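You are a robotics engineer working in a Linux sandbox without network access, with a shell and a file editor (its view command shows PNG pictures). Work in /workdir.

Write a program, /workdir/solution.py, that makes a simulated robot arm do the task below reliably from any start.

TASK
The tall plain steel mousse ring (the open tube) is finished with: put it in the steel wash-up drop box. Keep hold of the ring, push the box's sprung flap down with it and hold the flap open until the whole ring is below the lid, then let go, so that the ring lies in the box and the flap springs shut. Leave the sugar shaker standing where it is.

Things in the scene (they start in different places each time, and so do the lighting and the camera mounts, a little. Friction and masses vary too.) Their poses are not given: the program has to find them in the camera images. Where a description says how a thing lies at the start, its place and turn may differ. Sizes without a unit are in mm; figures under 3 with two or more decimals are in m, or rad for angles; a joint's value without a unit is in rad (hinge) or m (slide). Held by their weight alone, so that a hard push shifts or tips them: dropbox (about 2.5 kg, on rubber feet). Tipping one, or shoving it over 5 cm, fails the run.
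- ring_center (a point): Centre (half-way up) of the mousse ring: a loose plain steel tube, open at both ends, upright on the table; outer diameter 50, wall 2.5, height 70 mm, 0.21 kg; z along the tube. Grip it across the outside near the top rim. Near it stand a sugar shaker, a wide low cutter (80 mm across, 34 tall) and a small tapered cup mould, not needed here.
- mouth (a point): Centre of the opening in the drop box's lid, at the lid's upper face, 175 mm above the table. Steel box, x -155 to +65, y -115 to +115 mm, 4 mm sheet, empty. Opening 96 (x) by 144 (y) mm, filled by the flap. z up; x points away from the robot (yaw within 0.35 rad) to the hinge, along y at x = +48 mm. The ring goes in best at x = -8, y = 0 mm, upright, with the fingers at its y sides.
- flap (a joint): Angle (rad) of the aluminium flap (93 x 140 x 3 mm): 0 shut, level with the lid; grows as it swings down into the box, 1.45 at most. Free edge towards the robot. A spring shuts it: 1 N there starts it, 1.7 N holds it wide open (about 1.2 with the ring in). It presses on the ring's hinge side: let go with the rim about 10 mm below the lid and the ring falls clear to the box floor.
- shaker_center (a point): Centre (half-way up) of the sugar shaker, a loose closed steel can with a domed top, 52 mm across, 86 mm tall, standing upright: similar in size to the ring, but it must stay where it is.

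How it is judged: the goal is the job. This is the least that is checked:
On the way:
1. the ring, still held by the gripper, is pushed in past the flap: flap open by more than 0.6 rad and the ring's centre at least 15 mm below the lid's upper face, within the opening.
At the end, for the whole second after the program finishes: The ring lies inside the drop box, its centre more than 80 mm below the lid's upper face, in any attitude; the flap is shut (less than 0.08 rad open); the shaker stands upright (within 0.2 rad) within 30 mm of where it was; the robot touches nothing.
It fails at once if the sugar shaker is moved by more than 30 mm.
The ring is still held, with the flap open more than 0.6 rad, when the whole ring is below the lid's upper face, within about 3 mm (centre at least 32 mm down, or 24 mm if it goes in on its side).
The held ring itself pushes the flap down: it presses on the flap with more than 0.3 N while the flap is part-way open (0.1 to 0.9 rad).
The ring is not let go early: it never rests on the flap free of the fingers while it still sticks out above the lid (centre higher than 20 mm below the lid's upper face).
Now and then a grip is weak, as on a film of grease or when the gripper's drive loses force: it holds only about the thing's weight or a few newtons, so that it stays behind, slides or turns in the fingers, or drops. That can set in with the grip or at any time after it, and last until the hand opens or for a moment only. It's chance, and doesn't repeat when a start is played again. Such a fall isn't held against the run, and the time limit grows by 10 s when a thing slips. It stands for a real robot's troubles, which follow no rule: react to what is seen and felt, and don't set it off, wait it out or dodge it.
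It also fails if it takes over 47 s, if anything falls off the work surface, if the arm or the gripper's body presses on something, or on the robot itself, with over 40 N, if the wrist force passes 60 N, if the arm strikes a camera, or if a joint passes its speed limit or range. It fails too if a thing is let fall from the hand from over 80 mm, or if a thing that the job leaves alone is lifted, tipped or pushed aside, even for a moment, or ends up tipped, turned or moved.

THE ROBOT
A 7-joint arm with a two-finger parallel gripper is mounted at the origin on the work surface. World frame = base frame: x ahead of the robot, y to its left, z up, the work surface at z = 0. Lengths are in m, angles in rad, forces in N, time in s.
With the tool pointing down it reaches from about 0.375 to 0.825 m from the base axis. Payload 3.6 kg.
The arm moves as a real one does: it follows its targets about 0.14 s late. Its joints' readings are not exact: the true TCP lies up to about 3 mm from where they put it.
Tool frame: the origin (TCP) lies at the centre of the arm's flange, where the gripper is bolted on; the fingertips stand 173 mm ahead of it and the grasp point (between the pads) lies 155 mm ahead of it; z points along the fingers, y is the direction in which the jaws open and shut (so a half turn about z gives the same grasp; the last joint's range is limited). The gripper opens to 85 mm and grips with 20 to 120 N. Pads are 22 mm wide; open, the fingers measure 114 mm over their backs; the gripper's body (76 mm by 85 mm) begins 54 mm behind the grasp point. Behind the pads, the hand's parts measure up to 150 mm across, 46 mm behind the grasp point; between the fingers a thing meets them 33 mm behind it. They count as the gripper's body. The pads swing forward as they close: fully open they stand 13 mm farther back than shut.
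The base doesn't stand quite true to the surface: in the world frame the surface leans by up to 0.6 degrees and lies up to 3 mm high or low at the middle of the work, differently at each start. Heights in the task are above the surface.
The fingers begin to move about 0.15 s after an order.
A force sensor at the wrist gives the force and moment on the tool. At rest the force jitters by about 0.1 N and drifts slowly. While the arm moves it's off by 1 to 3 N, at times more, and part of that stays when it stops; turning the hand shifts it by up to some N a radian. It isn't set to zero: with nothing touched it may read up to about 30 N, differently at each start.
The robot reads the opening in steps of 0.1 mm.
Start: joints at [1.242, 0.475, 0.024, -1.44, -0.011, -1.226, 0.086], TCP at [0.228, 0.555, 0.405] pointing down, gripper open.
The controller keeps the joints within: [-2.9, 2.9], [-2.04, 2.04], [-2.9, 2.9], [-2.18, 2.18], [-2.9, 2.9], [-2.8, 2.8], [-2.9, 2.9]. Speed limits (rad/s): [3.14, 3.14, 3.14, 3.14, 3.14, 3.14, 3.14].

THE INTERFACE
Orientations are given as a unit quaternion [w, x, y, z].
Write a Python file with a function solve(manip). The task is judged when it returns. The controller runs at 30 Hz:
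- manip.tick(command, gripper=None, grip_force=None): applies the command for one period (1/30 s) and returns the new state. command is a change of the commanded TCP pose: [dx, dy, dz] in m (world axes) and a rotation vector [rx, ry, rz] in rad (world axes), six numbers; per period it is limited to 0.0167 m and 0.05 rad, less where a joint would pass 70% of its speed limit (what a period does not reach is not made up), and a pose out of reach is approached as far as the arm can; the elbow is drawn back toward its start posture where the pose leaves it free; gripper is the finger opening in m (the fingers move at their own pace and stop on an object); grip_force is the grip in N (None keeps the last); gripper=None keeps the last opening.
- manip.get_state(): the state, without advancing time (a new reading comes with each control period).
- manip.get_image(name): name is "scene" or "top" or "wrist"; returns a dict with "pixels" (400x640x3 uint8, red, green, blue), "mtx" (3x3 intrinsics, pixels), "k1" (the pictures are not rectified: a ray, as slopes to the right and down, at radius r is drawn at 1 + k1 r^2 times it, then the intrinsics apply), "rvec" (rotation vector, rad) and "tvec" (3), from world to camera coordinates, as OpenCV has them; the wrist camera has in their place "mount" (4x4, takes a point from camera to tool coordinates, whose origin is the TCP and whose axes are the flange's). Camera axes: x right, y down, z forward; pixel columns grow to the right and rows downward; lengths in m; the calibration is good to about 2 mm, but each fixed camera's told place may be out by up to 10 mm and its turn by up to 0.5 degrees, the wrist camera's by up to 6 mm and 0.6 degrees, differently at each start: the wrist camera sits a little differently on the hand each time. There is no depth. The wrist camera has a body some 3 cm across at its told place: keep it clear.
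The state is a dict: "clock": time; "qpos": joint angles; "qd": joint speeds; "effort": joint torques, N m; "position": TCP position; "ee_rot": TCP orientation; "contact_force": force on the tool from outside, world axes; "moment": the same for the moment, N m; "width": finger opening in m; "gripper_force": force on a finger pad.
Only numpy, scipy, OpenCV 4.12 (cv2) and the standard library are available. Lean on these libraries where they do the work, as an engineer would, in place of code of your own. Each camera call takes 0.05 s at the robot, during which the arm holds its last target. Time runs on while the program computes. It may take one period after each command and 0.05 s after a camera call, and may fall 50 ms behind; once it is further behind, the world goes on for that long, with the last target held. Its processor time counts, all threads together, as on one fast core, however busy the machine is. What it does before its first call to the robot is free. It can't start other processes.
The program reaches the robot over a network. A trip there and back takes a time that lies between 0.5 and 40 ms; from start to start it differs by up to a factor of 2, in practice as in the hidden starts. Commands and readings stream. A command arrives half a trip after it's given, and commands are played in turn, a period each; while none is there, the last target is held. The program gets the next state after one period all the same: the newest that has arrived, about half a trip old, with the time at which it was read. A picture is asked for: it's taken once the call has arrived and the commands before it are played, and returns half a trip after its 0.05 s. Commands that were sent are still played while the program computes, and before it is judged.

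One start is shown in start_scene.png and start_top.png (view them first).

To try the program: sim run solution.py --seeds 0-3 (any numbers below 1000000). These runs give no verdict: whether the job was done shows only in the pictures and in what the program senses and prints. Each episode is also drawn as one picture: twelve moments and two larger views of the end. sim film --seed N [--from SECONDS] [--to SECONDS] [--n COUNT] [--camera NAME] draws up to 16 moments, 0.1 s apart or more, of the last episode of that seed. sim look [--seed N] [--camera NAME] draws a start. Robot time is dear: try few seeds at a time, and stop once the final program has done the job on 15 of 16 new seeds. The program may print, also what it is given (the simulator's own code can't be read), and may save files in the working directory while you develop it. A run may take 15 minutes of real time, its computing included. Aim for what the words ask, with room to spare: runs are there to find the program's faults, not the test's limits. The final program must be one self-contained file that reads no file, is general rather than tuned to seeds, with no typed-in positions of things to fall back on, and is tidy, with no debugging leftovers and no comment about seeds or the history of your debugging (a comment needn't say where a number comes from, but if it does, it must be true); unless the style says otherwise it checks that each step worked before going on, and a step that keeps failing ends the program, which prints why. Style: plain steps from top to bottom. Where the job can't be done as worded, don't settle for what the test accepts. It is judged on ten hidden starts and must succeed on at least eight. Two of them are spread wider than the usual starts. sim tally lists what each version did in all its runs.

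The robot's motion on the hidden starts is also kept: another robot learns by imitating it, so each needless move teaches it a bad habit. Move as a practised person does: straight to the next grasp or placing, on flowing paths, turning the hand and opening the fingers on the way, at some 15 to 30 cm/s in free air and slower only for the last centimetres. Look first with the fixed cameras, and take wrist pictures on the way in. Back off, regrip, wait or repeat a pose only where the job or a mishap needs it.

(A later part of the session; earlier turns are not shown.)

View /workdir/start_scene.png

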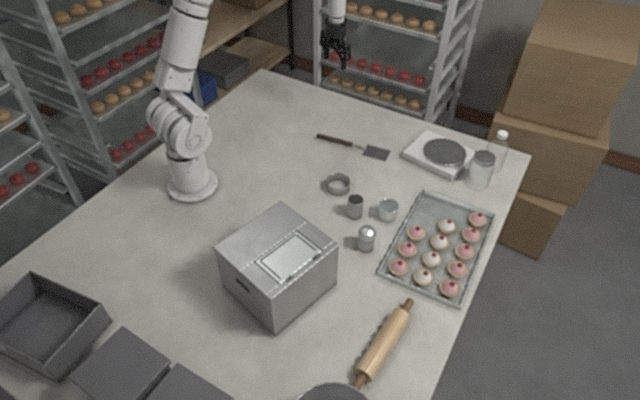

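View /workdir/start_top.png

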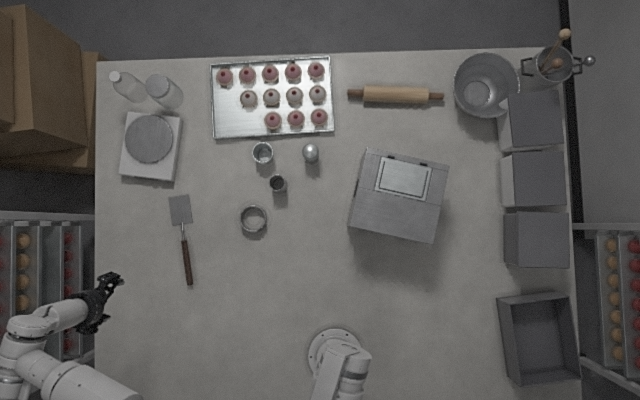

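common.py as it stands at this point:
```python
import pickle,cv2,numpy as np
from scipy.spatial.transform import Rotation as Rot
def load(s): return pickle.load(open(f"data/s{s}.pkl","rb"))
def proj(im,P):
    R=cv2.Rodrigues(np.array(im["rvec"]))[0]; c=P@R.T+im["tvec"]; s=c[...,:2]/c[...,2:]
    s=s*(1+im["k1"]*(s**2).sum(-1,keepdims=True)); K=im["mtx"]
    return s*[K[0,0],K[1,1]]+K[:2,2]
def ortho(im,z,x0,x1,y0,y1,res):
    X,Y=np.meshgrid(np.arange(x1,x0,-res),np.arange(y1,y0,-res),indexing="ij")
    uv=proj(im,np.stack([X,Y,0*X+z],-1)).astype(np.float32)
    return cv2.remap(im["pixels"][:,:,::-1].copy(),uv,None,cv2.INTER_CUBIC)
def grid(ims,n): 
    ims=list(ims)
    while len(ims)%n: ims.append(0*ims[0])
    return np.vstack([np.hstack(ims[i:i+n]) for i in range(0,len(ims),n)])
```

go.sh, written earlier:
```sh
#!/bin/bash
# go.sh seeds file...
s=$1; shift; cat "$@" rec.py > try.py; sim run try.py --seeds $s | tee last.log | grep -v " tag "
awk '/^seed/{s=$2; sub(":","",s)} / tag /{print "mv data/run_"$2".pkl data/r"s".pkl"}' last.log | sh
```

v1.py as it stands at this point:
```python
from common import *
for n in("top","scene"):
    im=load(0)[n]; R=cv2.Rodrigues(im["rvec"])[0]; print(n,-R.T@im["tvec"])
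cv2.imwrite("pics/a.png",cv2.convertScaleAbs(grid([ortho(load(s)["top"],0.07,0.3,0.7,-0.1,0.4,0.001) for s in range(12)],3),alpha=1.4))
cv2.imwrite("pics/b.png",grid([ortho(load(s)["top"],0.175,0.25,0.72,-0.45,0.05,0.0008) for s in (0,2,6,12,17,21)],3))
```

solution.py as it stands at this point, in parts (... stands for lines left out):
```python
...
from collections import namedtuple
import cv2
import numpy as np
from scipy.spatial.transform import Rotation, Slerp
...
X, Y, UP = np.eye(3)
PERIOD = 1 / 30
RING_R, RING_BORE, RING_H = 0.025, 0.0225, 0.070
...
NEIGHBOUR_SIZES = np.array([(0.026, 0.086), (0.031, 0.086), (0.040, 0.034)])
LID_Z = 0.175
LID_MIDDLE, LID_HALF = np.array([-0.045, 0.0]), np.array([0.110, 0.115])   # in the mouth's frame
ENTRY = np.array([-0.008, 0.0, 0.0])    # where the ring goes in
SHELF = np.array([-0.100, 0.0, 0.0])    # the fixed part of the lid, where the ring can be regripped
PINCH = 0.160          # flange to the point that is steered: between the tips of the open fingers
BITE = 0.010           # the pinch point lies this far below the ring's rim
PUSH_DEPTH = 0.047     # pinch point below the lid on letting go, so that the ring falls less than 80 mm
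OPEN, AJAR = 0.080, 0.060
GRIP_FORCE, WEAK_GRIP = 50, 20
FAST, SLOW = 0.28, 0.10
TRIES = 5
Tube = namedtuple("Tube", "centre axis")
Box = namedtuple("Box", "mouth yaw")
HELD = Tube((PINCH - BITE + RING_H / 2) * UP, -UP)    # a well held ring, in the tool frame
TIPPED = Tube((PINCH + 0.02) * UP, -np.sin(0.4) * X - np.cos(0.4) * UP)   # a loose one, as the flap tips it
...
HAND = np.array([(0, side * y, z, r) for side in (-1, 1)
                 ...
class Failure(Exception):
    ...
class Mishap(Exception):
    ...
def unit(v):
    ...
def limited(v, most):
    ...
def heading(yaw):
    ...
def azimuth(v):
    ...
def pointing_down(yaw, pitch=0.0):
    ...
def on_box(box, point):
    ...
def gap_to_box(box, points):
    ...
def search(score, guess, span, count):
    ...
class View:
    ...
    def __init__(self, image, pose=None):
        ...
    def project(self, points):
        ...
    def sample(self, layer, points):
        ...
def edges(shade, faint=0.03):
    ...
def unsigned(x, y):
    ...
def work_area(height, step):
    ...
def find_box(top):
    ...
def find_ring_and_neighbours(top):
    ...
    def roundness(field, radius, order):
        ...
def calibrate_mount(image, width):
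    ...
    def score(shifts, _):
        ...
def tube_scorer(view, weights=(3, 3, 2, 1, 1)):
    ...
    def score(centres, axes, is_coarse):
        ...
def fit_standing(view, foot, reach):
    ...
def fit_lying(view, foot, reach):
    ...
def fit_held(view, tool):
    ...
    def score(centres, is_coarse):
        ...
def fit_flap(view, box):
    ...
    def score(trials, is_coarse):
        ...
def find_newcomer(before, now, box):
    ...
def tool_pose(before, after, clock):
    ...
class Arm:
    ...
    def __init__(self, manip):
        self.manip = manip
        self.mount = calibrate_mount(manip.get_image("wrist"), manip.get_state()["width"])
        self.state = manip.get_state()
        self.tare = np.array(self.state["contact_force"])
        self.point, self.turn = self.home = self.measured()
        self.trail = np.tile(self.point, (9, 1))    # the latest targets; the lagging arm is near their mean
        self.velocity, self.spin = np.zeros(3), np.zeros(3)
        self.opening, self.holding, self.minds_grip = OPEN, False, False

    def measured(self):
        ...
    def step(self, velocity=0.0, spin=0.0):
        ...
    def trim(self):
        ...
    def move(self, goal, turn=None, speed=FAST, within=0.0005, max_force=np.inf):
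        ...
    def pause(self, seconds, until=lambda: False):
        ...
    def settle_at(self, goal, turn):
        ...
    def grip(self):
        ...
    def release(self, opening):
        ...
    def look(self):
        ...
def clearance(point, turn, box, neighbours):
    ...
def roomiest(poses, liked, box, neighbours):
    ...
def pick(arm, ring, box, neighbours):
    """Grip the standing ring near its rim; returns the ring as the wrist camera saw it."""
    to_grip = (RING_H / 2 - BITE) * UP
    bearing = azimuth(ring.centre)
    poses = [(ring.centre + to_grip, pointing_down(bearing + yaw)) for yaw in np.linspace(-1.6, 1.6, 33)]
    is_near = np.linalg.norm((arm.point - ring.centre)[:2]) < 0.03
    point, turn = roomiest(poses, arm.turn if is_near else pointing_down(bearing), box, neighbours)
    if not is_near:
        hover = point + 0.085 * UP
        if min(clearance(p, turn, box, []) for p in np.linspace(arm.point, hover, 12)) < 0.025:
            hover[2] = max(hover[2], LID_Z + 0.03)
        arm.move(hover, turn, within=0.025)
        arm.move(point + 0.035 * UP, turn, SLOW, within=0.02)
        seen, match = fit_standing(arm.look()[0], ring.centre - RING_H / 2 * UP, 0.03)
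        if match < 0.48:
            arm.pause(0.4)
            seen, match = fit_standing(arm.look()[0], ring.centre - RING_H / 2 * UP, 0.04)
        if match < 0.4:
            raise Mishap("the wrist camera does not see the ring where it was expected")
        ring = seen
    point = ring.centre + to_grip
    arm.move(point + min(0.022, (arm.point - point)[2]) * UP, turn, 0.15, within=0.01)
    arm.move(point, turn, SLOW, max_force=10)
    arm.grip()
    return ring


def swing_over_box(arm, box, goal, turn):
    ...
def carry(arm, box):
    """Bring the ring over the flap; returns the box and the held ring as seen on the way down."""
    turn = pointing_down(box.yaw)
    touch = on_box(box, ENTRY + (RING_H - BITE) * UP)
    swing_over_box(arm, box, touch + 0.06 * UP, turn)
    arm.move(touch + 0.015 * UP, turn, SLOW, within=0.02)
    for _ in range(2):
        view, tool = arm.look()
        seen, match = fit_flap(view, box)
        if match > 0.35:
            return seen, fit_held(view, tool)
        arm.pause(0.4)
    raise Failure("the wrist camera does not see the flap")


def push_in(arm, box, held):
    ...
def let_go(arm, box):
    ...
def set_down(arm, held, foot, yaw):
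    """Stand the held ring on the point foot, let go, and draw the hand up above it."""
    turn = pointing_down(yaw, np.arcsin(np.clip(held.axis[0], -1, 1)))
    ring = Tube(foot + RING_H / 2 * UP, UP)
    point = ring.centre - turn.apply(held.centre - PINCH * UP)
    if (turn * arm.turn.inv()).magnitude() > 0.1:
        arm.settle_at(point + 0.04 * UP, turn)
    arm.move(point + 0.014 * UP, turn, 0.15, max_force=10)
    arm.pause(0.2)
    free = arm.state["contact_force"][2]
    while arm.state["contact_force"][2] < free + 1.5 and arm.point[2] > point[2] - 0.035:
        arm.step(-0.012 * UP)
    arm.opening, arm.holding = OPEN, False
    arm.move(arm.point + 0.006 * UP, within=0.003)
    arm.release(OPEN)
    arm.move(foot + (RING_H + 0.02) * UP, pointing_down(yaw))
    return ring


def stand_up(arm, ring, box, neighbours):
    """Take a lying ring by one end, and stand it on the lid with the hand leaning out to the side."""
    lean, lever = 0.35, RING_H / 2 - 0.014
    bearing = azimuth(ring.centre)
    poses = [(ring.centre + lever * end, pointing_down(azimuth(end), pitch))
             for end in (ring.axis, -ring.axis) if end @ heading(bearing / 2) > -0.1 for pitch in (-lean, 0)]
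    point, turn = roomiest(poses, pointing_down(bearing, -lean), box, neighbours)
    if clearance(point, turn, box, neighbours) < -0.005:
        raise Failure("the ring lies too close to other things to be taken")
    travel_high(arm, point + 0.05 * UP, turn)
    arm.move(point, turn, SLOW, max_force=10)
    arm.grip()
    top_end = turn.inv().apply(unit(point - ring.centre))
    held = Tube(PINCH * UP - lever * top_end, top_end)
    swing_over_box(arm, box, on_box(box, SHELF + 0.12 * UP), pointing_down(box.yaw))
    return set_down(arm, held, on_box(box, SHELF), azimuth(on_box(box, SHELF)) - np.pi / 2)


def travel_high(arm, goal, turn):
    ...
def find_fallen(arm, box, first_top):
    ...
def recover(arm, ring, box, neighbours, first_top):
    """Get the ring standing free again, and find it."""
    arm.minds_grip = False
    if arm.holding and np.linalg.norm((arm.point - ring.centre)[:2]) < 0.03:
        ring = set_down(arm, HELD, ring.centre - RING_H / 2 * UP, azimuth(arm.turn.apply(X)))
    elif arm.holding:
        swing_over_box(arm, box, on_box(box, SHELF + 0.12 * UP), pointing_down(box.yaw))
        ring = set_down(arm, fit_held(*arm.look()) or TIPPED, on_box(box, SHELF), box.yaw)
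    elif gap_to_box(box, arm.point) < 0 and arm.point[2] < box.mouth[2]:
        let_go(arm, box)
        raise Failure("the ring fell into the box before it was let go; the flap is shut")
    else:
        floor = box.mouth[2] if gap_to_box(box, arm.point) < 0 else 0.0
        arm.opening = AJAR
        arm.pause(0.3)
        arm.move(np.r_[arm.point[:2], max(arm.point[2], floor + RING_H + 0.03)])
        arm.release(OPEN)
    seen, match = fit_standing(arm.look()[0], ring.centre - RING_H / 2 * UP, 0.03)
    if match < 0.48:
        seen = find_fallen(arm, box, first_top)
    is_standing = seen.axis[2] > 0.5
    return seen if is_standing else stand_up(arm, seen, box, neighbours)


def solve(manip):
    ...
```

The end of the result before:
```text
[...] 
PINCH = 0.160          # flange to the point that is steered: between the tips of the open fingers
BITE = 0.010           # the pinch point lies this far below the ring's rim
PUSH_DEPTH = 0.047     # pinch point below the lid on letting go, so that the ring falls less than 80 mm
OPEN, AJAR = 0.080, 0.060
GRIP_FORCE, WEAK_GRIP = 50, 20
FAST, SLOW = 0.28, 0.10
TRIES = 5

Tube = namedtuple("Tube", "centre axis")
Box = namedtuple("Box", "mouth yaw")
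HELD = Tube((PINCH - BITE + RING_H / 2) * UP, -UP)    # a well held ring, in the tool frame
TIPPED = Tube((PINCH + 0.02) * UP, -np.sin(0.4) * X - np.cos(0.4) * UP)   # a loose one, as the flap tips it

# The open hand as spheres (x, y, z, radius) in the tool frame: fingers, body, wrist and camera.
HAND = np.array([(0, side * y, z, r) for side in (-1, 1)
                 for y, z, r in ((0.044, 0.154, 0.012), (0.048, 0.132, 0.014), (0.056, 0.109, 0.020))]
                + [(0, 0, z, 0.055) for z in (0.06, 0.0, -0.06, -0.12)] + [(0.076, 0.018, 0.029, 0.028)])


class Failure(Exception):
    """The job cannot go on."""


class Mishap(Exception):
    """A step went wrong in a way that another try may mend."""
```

```bash
cd /workdir; python3 - <<'E'
for f in("solution.py","dbg.py"):
    s=open(f).read()
    for a,b in (("point + 0.014 * UP, turn, 0.15","point + 0.02 * UP, turn, 0.15"),
      ("    arm.grip()\n    top_end","    arm.grip()\n    arm.minds_grip = False      # the ring is on its way to be regripped in any case\n    top_end"),
      ("pause(0.4)\n            seen","pause(0.4)      # the picture may have been blurred by the motion\n            seen"),
      ("        self.opening, self.holding, self.minds_grip = OPEN, False, False","        self.opening = OPEN\n        self.holding = False        # while set, losing the ring is a mishap\n        self.minds_grip = False     # while set, so is a fall in the grip's force")):
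        assert a in s,a; s=s.replace(a,b)
    open(f,"w").write(s)
E
echo '_when=lambda p,g,gap:p[2]-g[2]>0.07; _for=0.25; _w=0.056' > hG.py
./go.sh 3 dbg.py hook.py hG.py; ./go.sh 16 dbg.py hook.py hG.py; ./go.sh 13 dbg.py hook.py hD.py
```

```text
seed 3: ran (31.07 s, 0.5 s of it while the program computed)
  peaks (forces smoothed over 0.04 s; joint_speed as a share of its limit): {'wrist_N': 17.89, 'joint_speed': 0.72}
  printed:
    DBG stand [-0.0006  0.0069 -0.0047] 0.77 clear 0.105
    HOOK at 3.79
    At 4.0 s: the grip has gone weak.
    At 4.4 s: the ring slipped out of the fingers.
    DBG again [0.363  0.3258 0.0331] 0.11 5.1083
    DBG lost [0.303 0.157 0.   ] (Tube(centre=array([0.3215625, 0.17725  , 0.0253125]), axis=array([0., 0., 1.])), 0.2847518429160118) (Tube(centre=array([0.304875, 0.165625, 0.025   ]), axis=array([0.79335334, 0.60876143, 0.        ])), 0.5142022122939428) 10.05
    DBG standup clear 0.03174595032782017
    DBG flap [-0.0013  0.0054 -0.0047] 0.82
    DBG held [ 0.0059 -0.0001  0.0073] 0.57
    DBG held [0.0067 0.     0.007 ] 0.71
    DBG shut 0.86
    The ring is in the box and the flap is shut.
seed 3 drawn, picture: /workdir/pics/film_67_3.png
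1 run
seed 16: ran (20.13 s, 0.41 s of it while the program computed)
  peaks (forces smoothed over 0.04 s; joint_speed as a share of its limit): {'wrist_N': 14.22, 'joint_speed': 0.17}
  printed:
    DBG stand [ 0.0056  0.0071 -0.0009] 0.64 clear 0.019
    HOOK at 4.13
    At 4.3 s: the grip has gone weak.
    At 4.7 s: the ring slipped out of the fingers.
    DBG again [0.5161 0.1836 0.0338] 0.31 5.4083
    DBG lost [0.507 0.16  0.   ] (Tube(centre=array([0.5068125, 0.1721875, 0.0303125]), axis=array([0., 0., 1.])), 0.6477261990308761) (Tube(centre=array([0.51375  , 0.1751875, 0.025    ]), axis=array([0.99144486, 0.13052619, 0.        ])), 0.40536050622661907) 11.0083
    DBG flap [0.0041 0.0075 0.0022] 0.68
    DBG held [ 0.0015 -0.0002 -0.0043] 0.64
    DBG held [ 0.002  -0.0001 -0.0049] 0.63
    DBG shut 0.77
    The ring is in the box and the flap is shut.
seed 16 drawn, picture: /workdir/pics/film_68_16.png
1 run
seed 13: ran (23.47 s, 0.13 s of it while the program computed)
  peaks (forces smoothed over 0.04 s; joint_speed as a share of its limit): {'wrist_N': 20.27, 'joint_speed': 0.26}
  printed:
    DBG stand [-0.0092 -0.0088 -0.0044] 0.69 clear 0.041
    DBG flap [-0.0066 -0.0069 -0.0009] 0.75
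    DBG held [-0.0002 -0.0003 -0.005 ] 0.66
    HOOK at 7.36
    At 8.5 s: the hand or the ring ran into something.
    DBG held [ 0.0123  0.0008 -0.0196] 0.35
    DBG again [ 0.3849 -0.1771  0.2062] 0.59 16.9333
    DBG flap [-0.0075  0.0015 -0.0013] 0.77
    DBG held [ 0.0012 -0.0006 -0.0007] 0.6
    DBG held [ 0.0009 -0.0003 -0.0006] 0.62
    DBG shut 0.77
    The ring is in the box and the flap is shut.
seed 13 drawn, picture: /workdir/pics/film_69_13.png
1 run
```

```bash
cd /workdir; python3 - <<'E'
s=open("solution.py").read()
a="0.03)\n    if match < 0.48:\n        seen = find_fallen"; assert a in s
open("solution.py","w").write(s.replace(a,"0.045"+a[4:]))
E
grep -c DBG solution.py; sim run solution.py --seeds 100-107
```

```text
0
seed 100: ran (13.54 s, 0.13 s of it while the program computed)
  peaks (forces smoothed over 0.04 s; joint_speed as a share of its limit): {'wrist_N': 12.44, 'joint_speed': 0.29}
  printed:
    At 4.3 s: the grip has gone weak.
    At 4.4 s: the ring slipped out of the fingers.
    The ring is in the box and the flap is shut.
seed 101: ran (10.5 s, 0.09 s of it while the program computed)
  peaks (forces smoothed over 0.04 s; joint_speed as a share of its limit): {'wrist_N': 17.81, 'joint_speed': 0.28}
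  printed:
    The ring is in the box and the flap is shut.
seed 102: ran (19.77 s, 0.13 s of it while the program computed)
  peaks (forces smoothed over 0.04 s; joint_speed as a share of its limit): {'wrist_N': 14.89, 'joint_speed': 0.3}
  printed:
    At 3.6 s: the grip has gone weak.
    At 3.8 s: the ring slipped out of the fingers.
    At 9.0 s: the grip has gone weak.
    The ring is in the box and the flap is shut.
seed 103: ran (10.65 s, 0.12 s of it while the program computed)
  peaks (forces smoothed over 0.04 s; joint_speed as a share of its limit): {'wrist_N': 14.88, 'joint_speed': 0.48}
  printed:
    The ring is in the box and the flap is shut.
seed 104: ran (10.82 s, 0.09 s of it while the program computed)
  peaks (forces smoothed over 0.04 s; joint_speed as a share of its limit): {'wrist_N': 14.09, 'joint_speed': 0.2}
  printed:
    The ring is in the box and the flap is shut.
seed 105: ran (10.58 s, 0.1 s of it while the program computed)
  peaks (forces smoothed over 0.04 s; joint_speed as a share of its limit): {'wrist_N': 16.47, 'joint_speed': 0.22}
  printed:
    The ring is in the box and the flap is shut.
seed 106: ran (10.76 s, 0.09 s of it while the program computed)
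  peaks (forces smoothed over 0.04 s; joint_speed as a share of its limit): {'wrist_N': 14.14, 'joint_speed': 0.17}
  printed:
    The ring is in the box and the flap is shut.
seed 107: ran (10.98 s, 0.11 s of it while the program computed)
  peaks (forces smoothed over 0.04 s; joint_speed as a share of its limit): {'wrist_N': 16.93, 'joint_speed': 0.19}
  printed:
    The ring is in the box and the flap is shut.
seed 100 drawn, picture: /workdir/pics/film_77_100.png
seed 101 drawn, picture: /workdir/pics/film_77_101.png
seed 102 drawn, picture: /workdir/pics/film_77_102.png
seed 103 drawn, picture: /workdir/pics/film_77_103.png
seed 104 drawn, picture: /workdir/pics/film_77_104.png
seed 105 drawn, picture: /workdir/pics/film_77_105.png
seed 106 drawn, picture: /workdir/pics/film_77_106.png
seed 107 drawn, picture: /workdir/pics/film_77_107.png
8 run
```

```bash
cd /workdir; sim run solution.py --seeds 108-115; sim film --seed 102 --from 8 --to 18.5 --n 16 --camera wrist
```

View /workdir/pics/film_77_102.png

```text
seed 108: ran (10.69 s, 0.11 s of it while the program computed)
  peaks (forces smoothed over 0.04 s; joint_speed as a share of its limit): {'wrist_N': 12.82, 'joint_speed': 0.35}
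  printed:
    The ring is in the box and the flap is shut.
seed 109: ran (10.27 s, 0.12 s of it while the program computed)
  peaks (forces smoothed over 0.04 s; joint_speed as a share of its limit): {'wrist_N': 17.56, 'joint_speed': 0.42}
  printed:
    The ring is in the box and the flap is shut.
seed 110: ran (10.4 s, 0.11 s of it while the program computed)
  peaks (forces smoothed over 0.04 s; joint_speed as a share of its limit): {'wrist_N': 15.26, 'joint_speed': 0.19}
  printed:
    The ring is in the box and the flap is shut.
seed 111: ran (11.02 s, 0.13 s of it while the program computed)
  peaks (forces smoothed over 0.04 s; joint_speed as a share of its limit): {'wrist_N': 10.1, 'joint_speed': 0.2}
  printed:
    The ring is in the box and the flap is shut.
seed 112: ran (11.02 s, 0.1 s of it while the program computed)
  peaks (forces smoothed over 0.04 s; joint_speed as a share of its limit): {'wrist_N': 15.19, 'joint_speed': 0.58}
  printed:
    The ring is in the box and the flap is shut.
seed 113: ran (12.87 s, 0.1 s of it while the program computed)
  peaks (forces smoothed over 0.04 s; joint_speed as a share of its limit): {'wrist_N': 14.87, 'joint_speed': 0.56}
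  printed:
    At 3.9 s: the grip has gone weak.
    At 4.1 s: the ring slipped out of the fingers.
    The ring is in the box and the flap is shut.
seed 114: ran (11.15 s, 0.12 s of it while the program computed)
  peaks (forces smoothed over 0.04 s; joint_speed as a share of its limit): {'wrist_N': 12.94, 'joint_speed': 0.16}
  printed:
    The ring is in the box and the flap is shut.
seed 115: ran (10.69 s, 0.1 s of it while the program computed)
  peaks (forces smoothed over 0.04 s; joint_speed as a share of its limit): {'wrist_N': 14.85, 'joint_speed': 0.29}
  printed:
    The ring is in the box and the flap is shut.
seed 108 drawn, picture: /workdir/pics/film_85_108.png
seed 109 drawn, picture: /workdir/pics/film_85_109.png
seed 110 drawn, picture: /workdir/pics/film_85_110.png
seed 111 drawn, picture: /workdir/pics/film_85_111.png
seed 112 drawn, picture: /workdir/pics/film_85_112.png
seed 113 drawn, picture: /workdir/pics/film_85_113.png
seed 114 drawn, picture: /workdir/pics/film_85_114.png
seed 115 drawn, picture: /workdir/pics/film_85_115.png
8 run
picture: /workdir/pics/part_2_102.png
```

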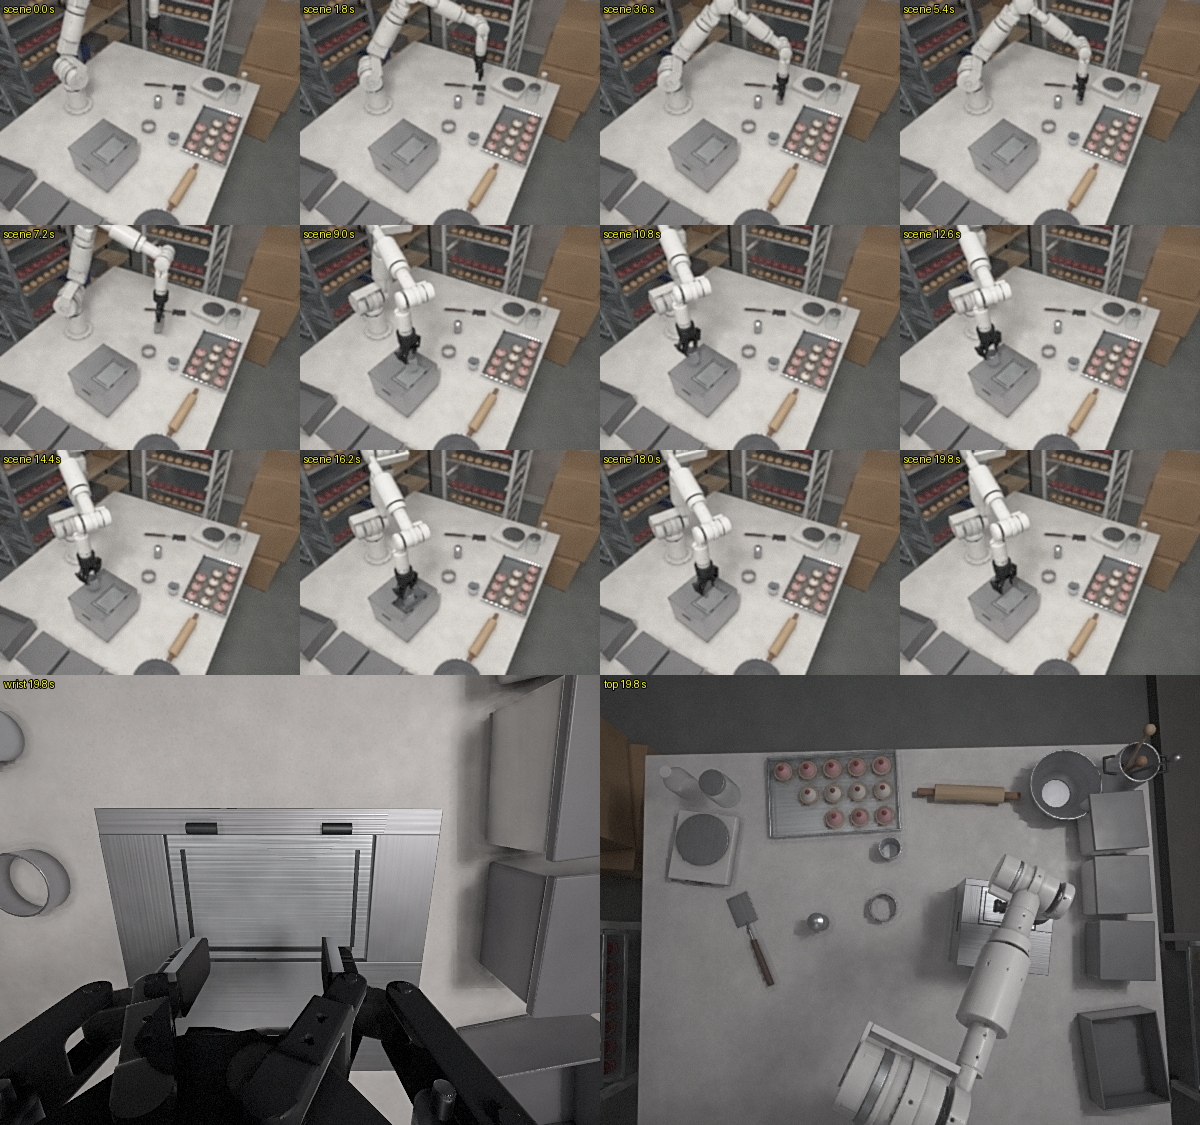

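```bash
cd /workdir; python3 - <<'E'
import glob
from common import *
o=[]
for s in range(100,116):
    f=cv2.imread(glob.glob(f"pics/film_*_{s}.png")[0])
    o.append(np.hstack([f[:225,90:270],f[450:675,990:1170],cv2.resize(f[675:],(594,225),interpolation=cv2.INTER_AREA)])); cv2.putText(o[-1],str(s),(3,215),0,.6,(0,0,255),2)
cv2.imwrite("pics/a.png",grid(o,2))
E
p=$(sim film --seed 112 --from 7.2 --to 9.6 --n 12 --camera wrist | awk '{print $2}'); cp $p pics/b.png; sim tally | tail -8; python3 -m pyflakes solution.py 2>&1 | head; wc -l solution.py; grep -n -i "seed\|debug\|open(" solution.py
```

View /workdir/pics/a.png

View /workdir/pics/b.png

```text
version 18, try.py: 9 runs, on seeds 16,18-19,22-27; peak wrist force 17 N, highest fall 47 mm, largest shift of a thing to be left alone 0 mm
version 19, try.py: 2 runs, on seeds 12,23; peak wrist force 17 N, highest fall 50 mm, largest shift of a thing to be left alone 0 mm
version 20, try.py: 1 runs, on seeds 6; peak wrist force 20 N, highest fall 44 mm, largest shift of a thing to be left alone 0 mm
version 21, try.py: 1 runs, on seeds 3; peak wrist force 30 N, highest fall 33 mm, largest shift of a thing to be left alone 0 mm
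version 22, try.py: 1 runs, on seeds 12; peak wrist force 13 N, highest fall 178 mm, largest shift of a thing to be left alone 0 mm
version 23, try.py: 2 runs, on seeds 3,16; peak wrist force 18 N, highest fall 73 mm, largest shift of a thing to be left alone 0 mm
version 24, try.py: 1 runs, on seeds 13; peak wrist force 20 N, highest fall 44 mm, largest shift of a thing to be left alone 0 mm
version 25, solution.py as it stands: 16 runs, on seeds 100-115; peak wrist force 18 N, highest fall 45 mm, largest shift of a thing to be left alone 0 mm
627 solution.py
```

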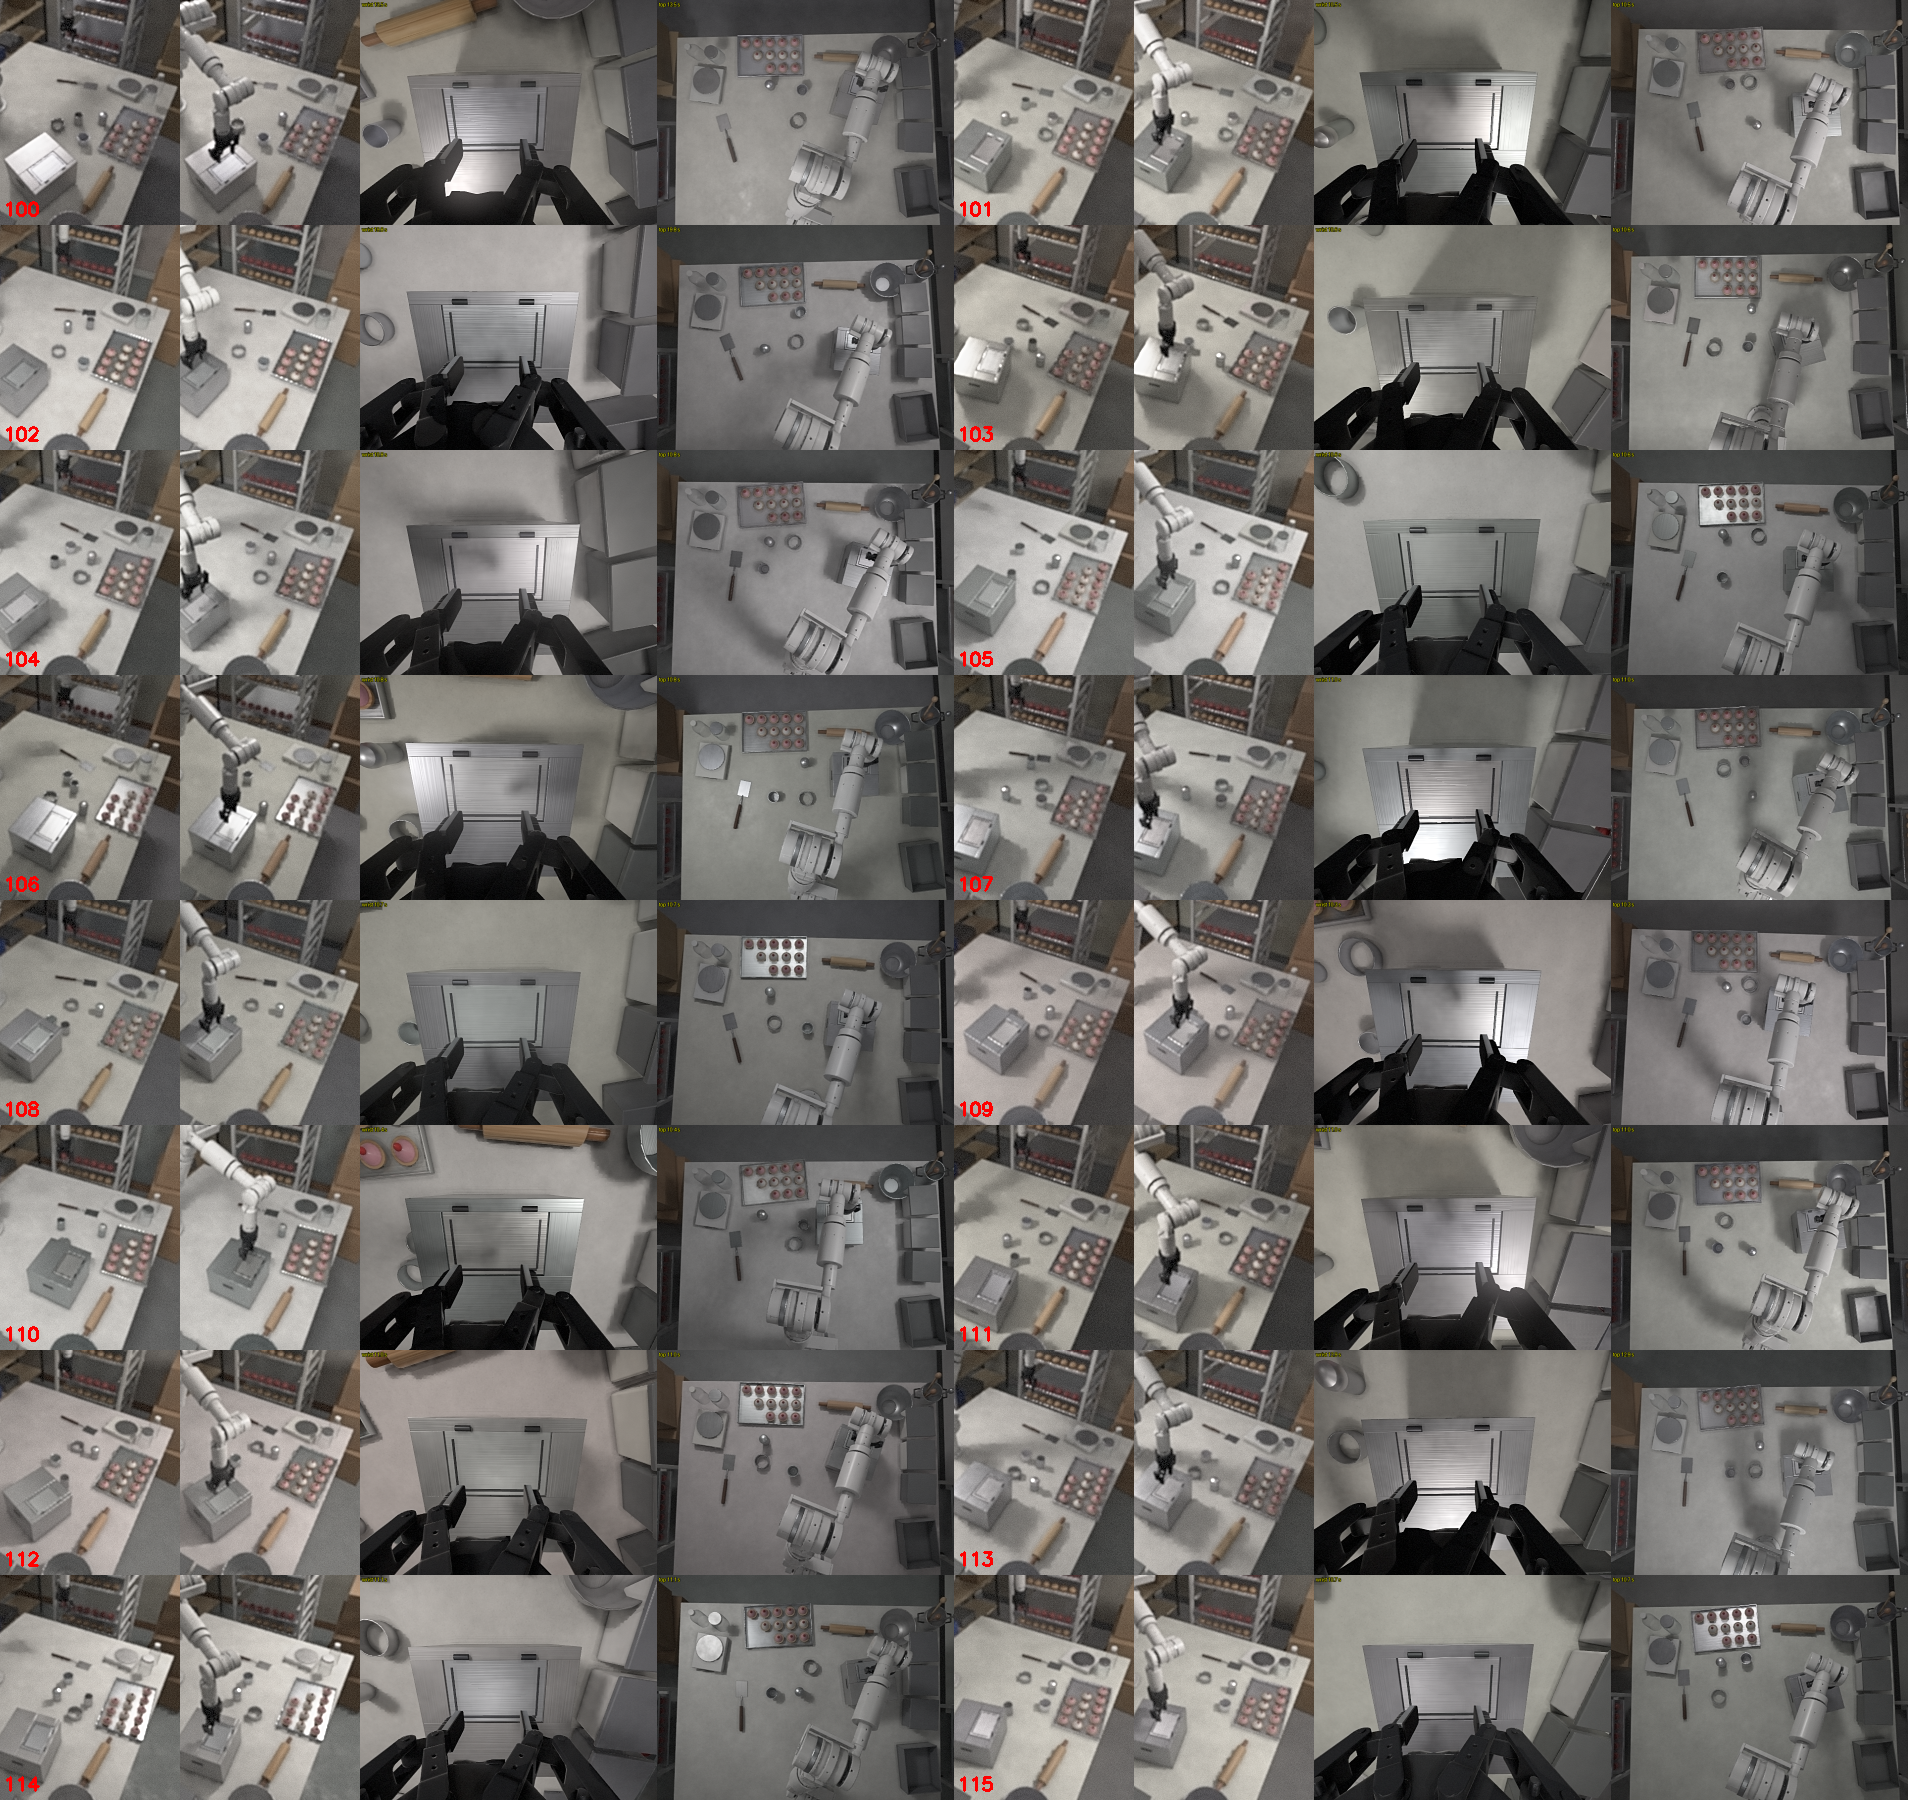

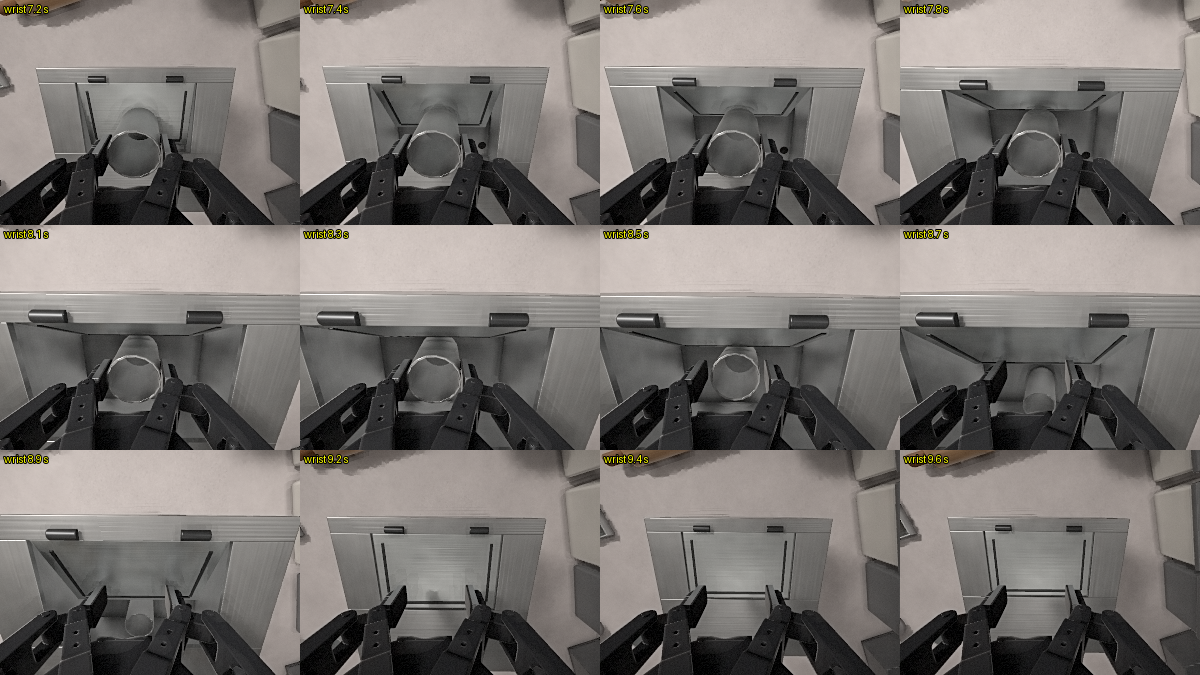

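```bash
cd /workdir; mkdir -p dev; for f in *.py *.log go.sh data; do [ $f != solution.py ] && mv $f dev/; done; rm -rf __pycache__; ls; sim tally | sed 's/largest shift of a thing to be left alone/shift/'
```

```text
dev
pics
solution.py
start_scene.png
start_top.png
versions 1-13: 43 runs
version 14, try.py: 1 runs, on seeds 10; peak wrist force 19 N, highest fall 51 mm, shift 0 mm
version 15, try.py: 1 runs, on seeds 15; peak wrist force 12 N, highest fall 58 mm, shift 0 mm
version 16, try.py: 1 runs, on seeds 12; peak wrist force 14 N, highest fall 28 mm, shift 24 mm
version 17, try.py: 6 runs, on seeds 16-21; peak wrist force 60 N, highest fall 44 mm, shift 0 mm
version 18, try.py: 9 runs, on seeds 16,18-19,22-27; peak wrist force 17 N, highest fall 47 mm, shift 0 mm
version 19, try.py: 2 runs, on seeds 12,23; peak wrist force 17 N, highest fall 50 mm, shift 0 mm
version 20, try.py: 1 runs, on seeds 6; peak wrist force 20 N, highest fall 44 mm, shift 0 mm
version 21, try.py: 1 runs, on seeds 3; peak wrist force 30 N, highest fall 33 mm, shift 0 mm
version 22, try.py: 1 runs, on seeds 12; peak wrist force 13 N, highest fall 178 mm, shift 0 mm
version 23, try.py: 2 runs, on seeds 3,16; peak wrist force 18 N, highest fall 73 mm, shift 0 mm
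version 24, try.py: 1 runs, on seeds 13; peak wrist force 20 N, highest fall 44 mm, shift 0 mm
version 25, solution.py as it stands: 16 runs, on seeds 100-115; peak wrist force 18 N, highest fall 45 mm, shift 0 mm
```

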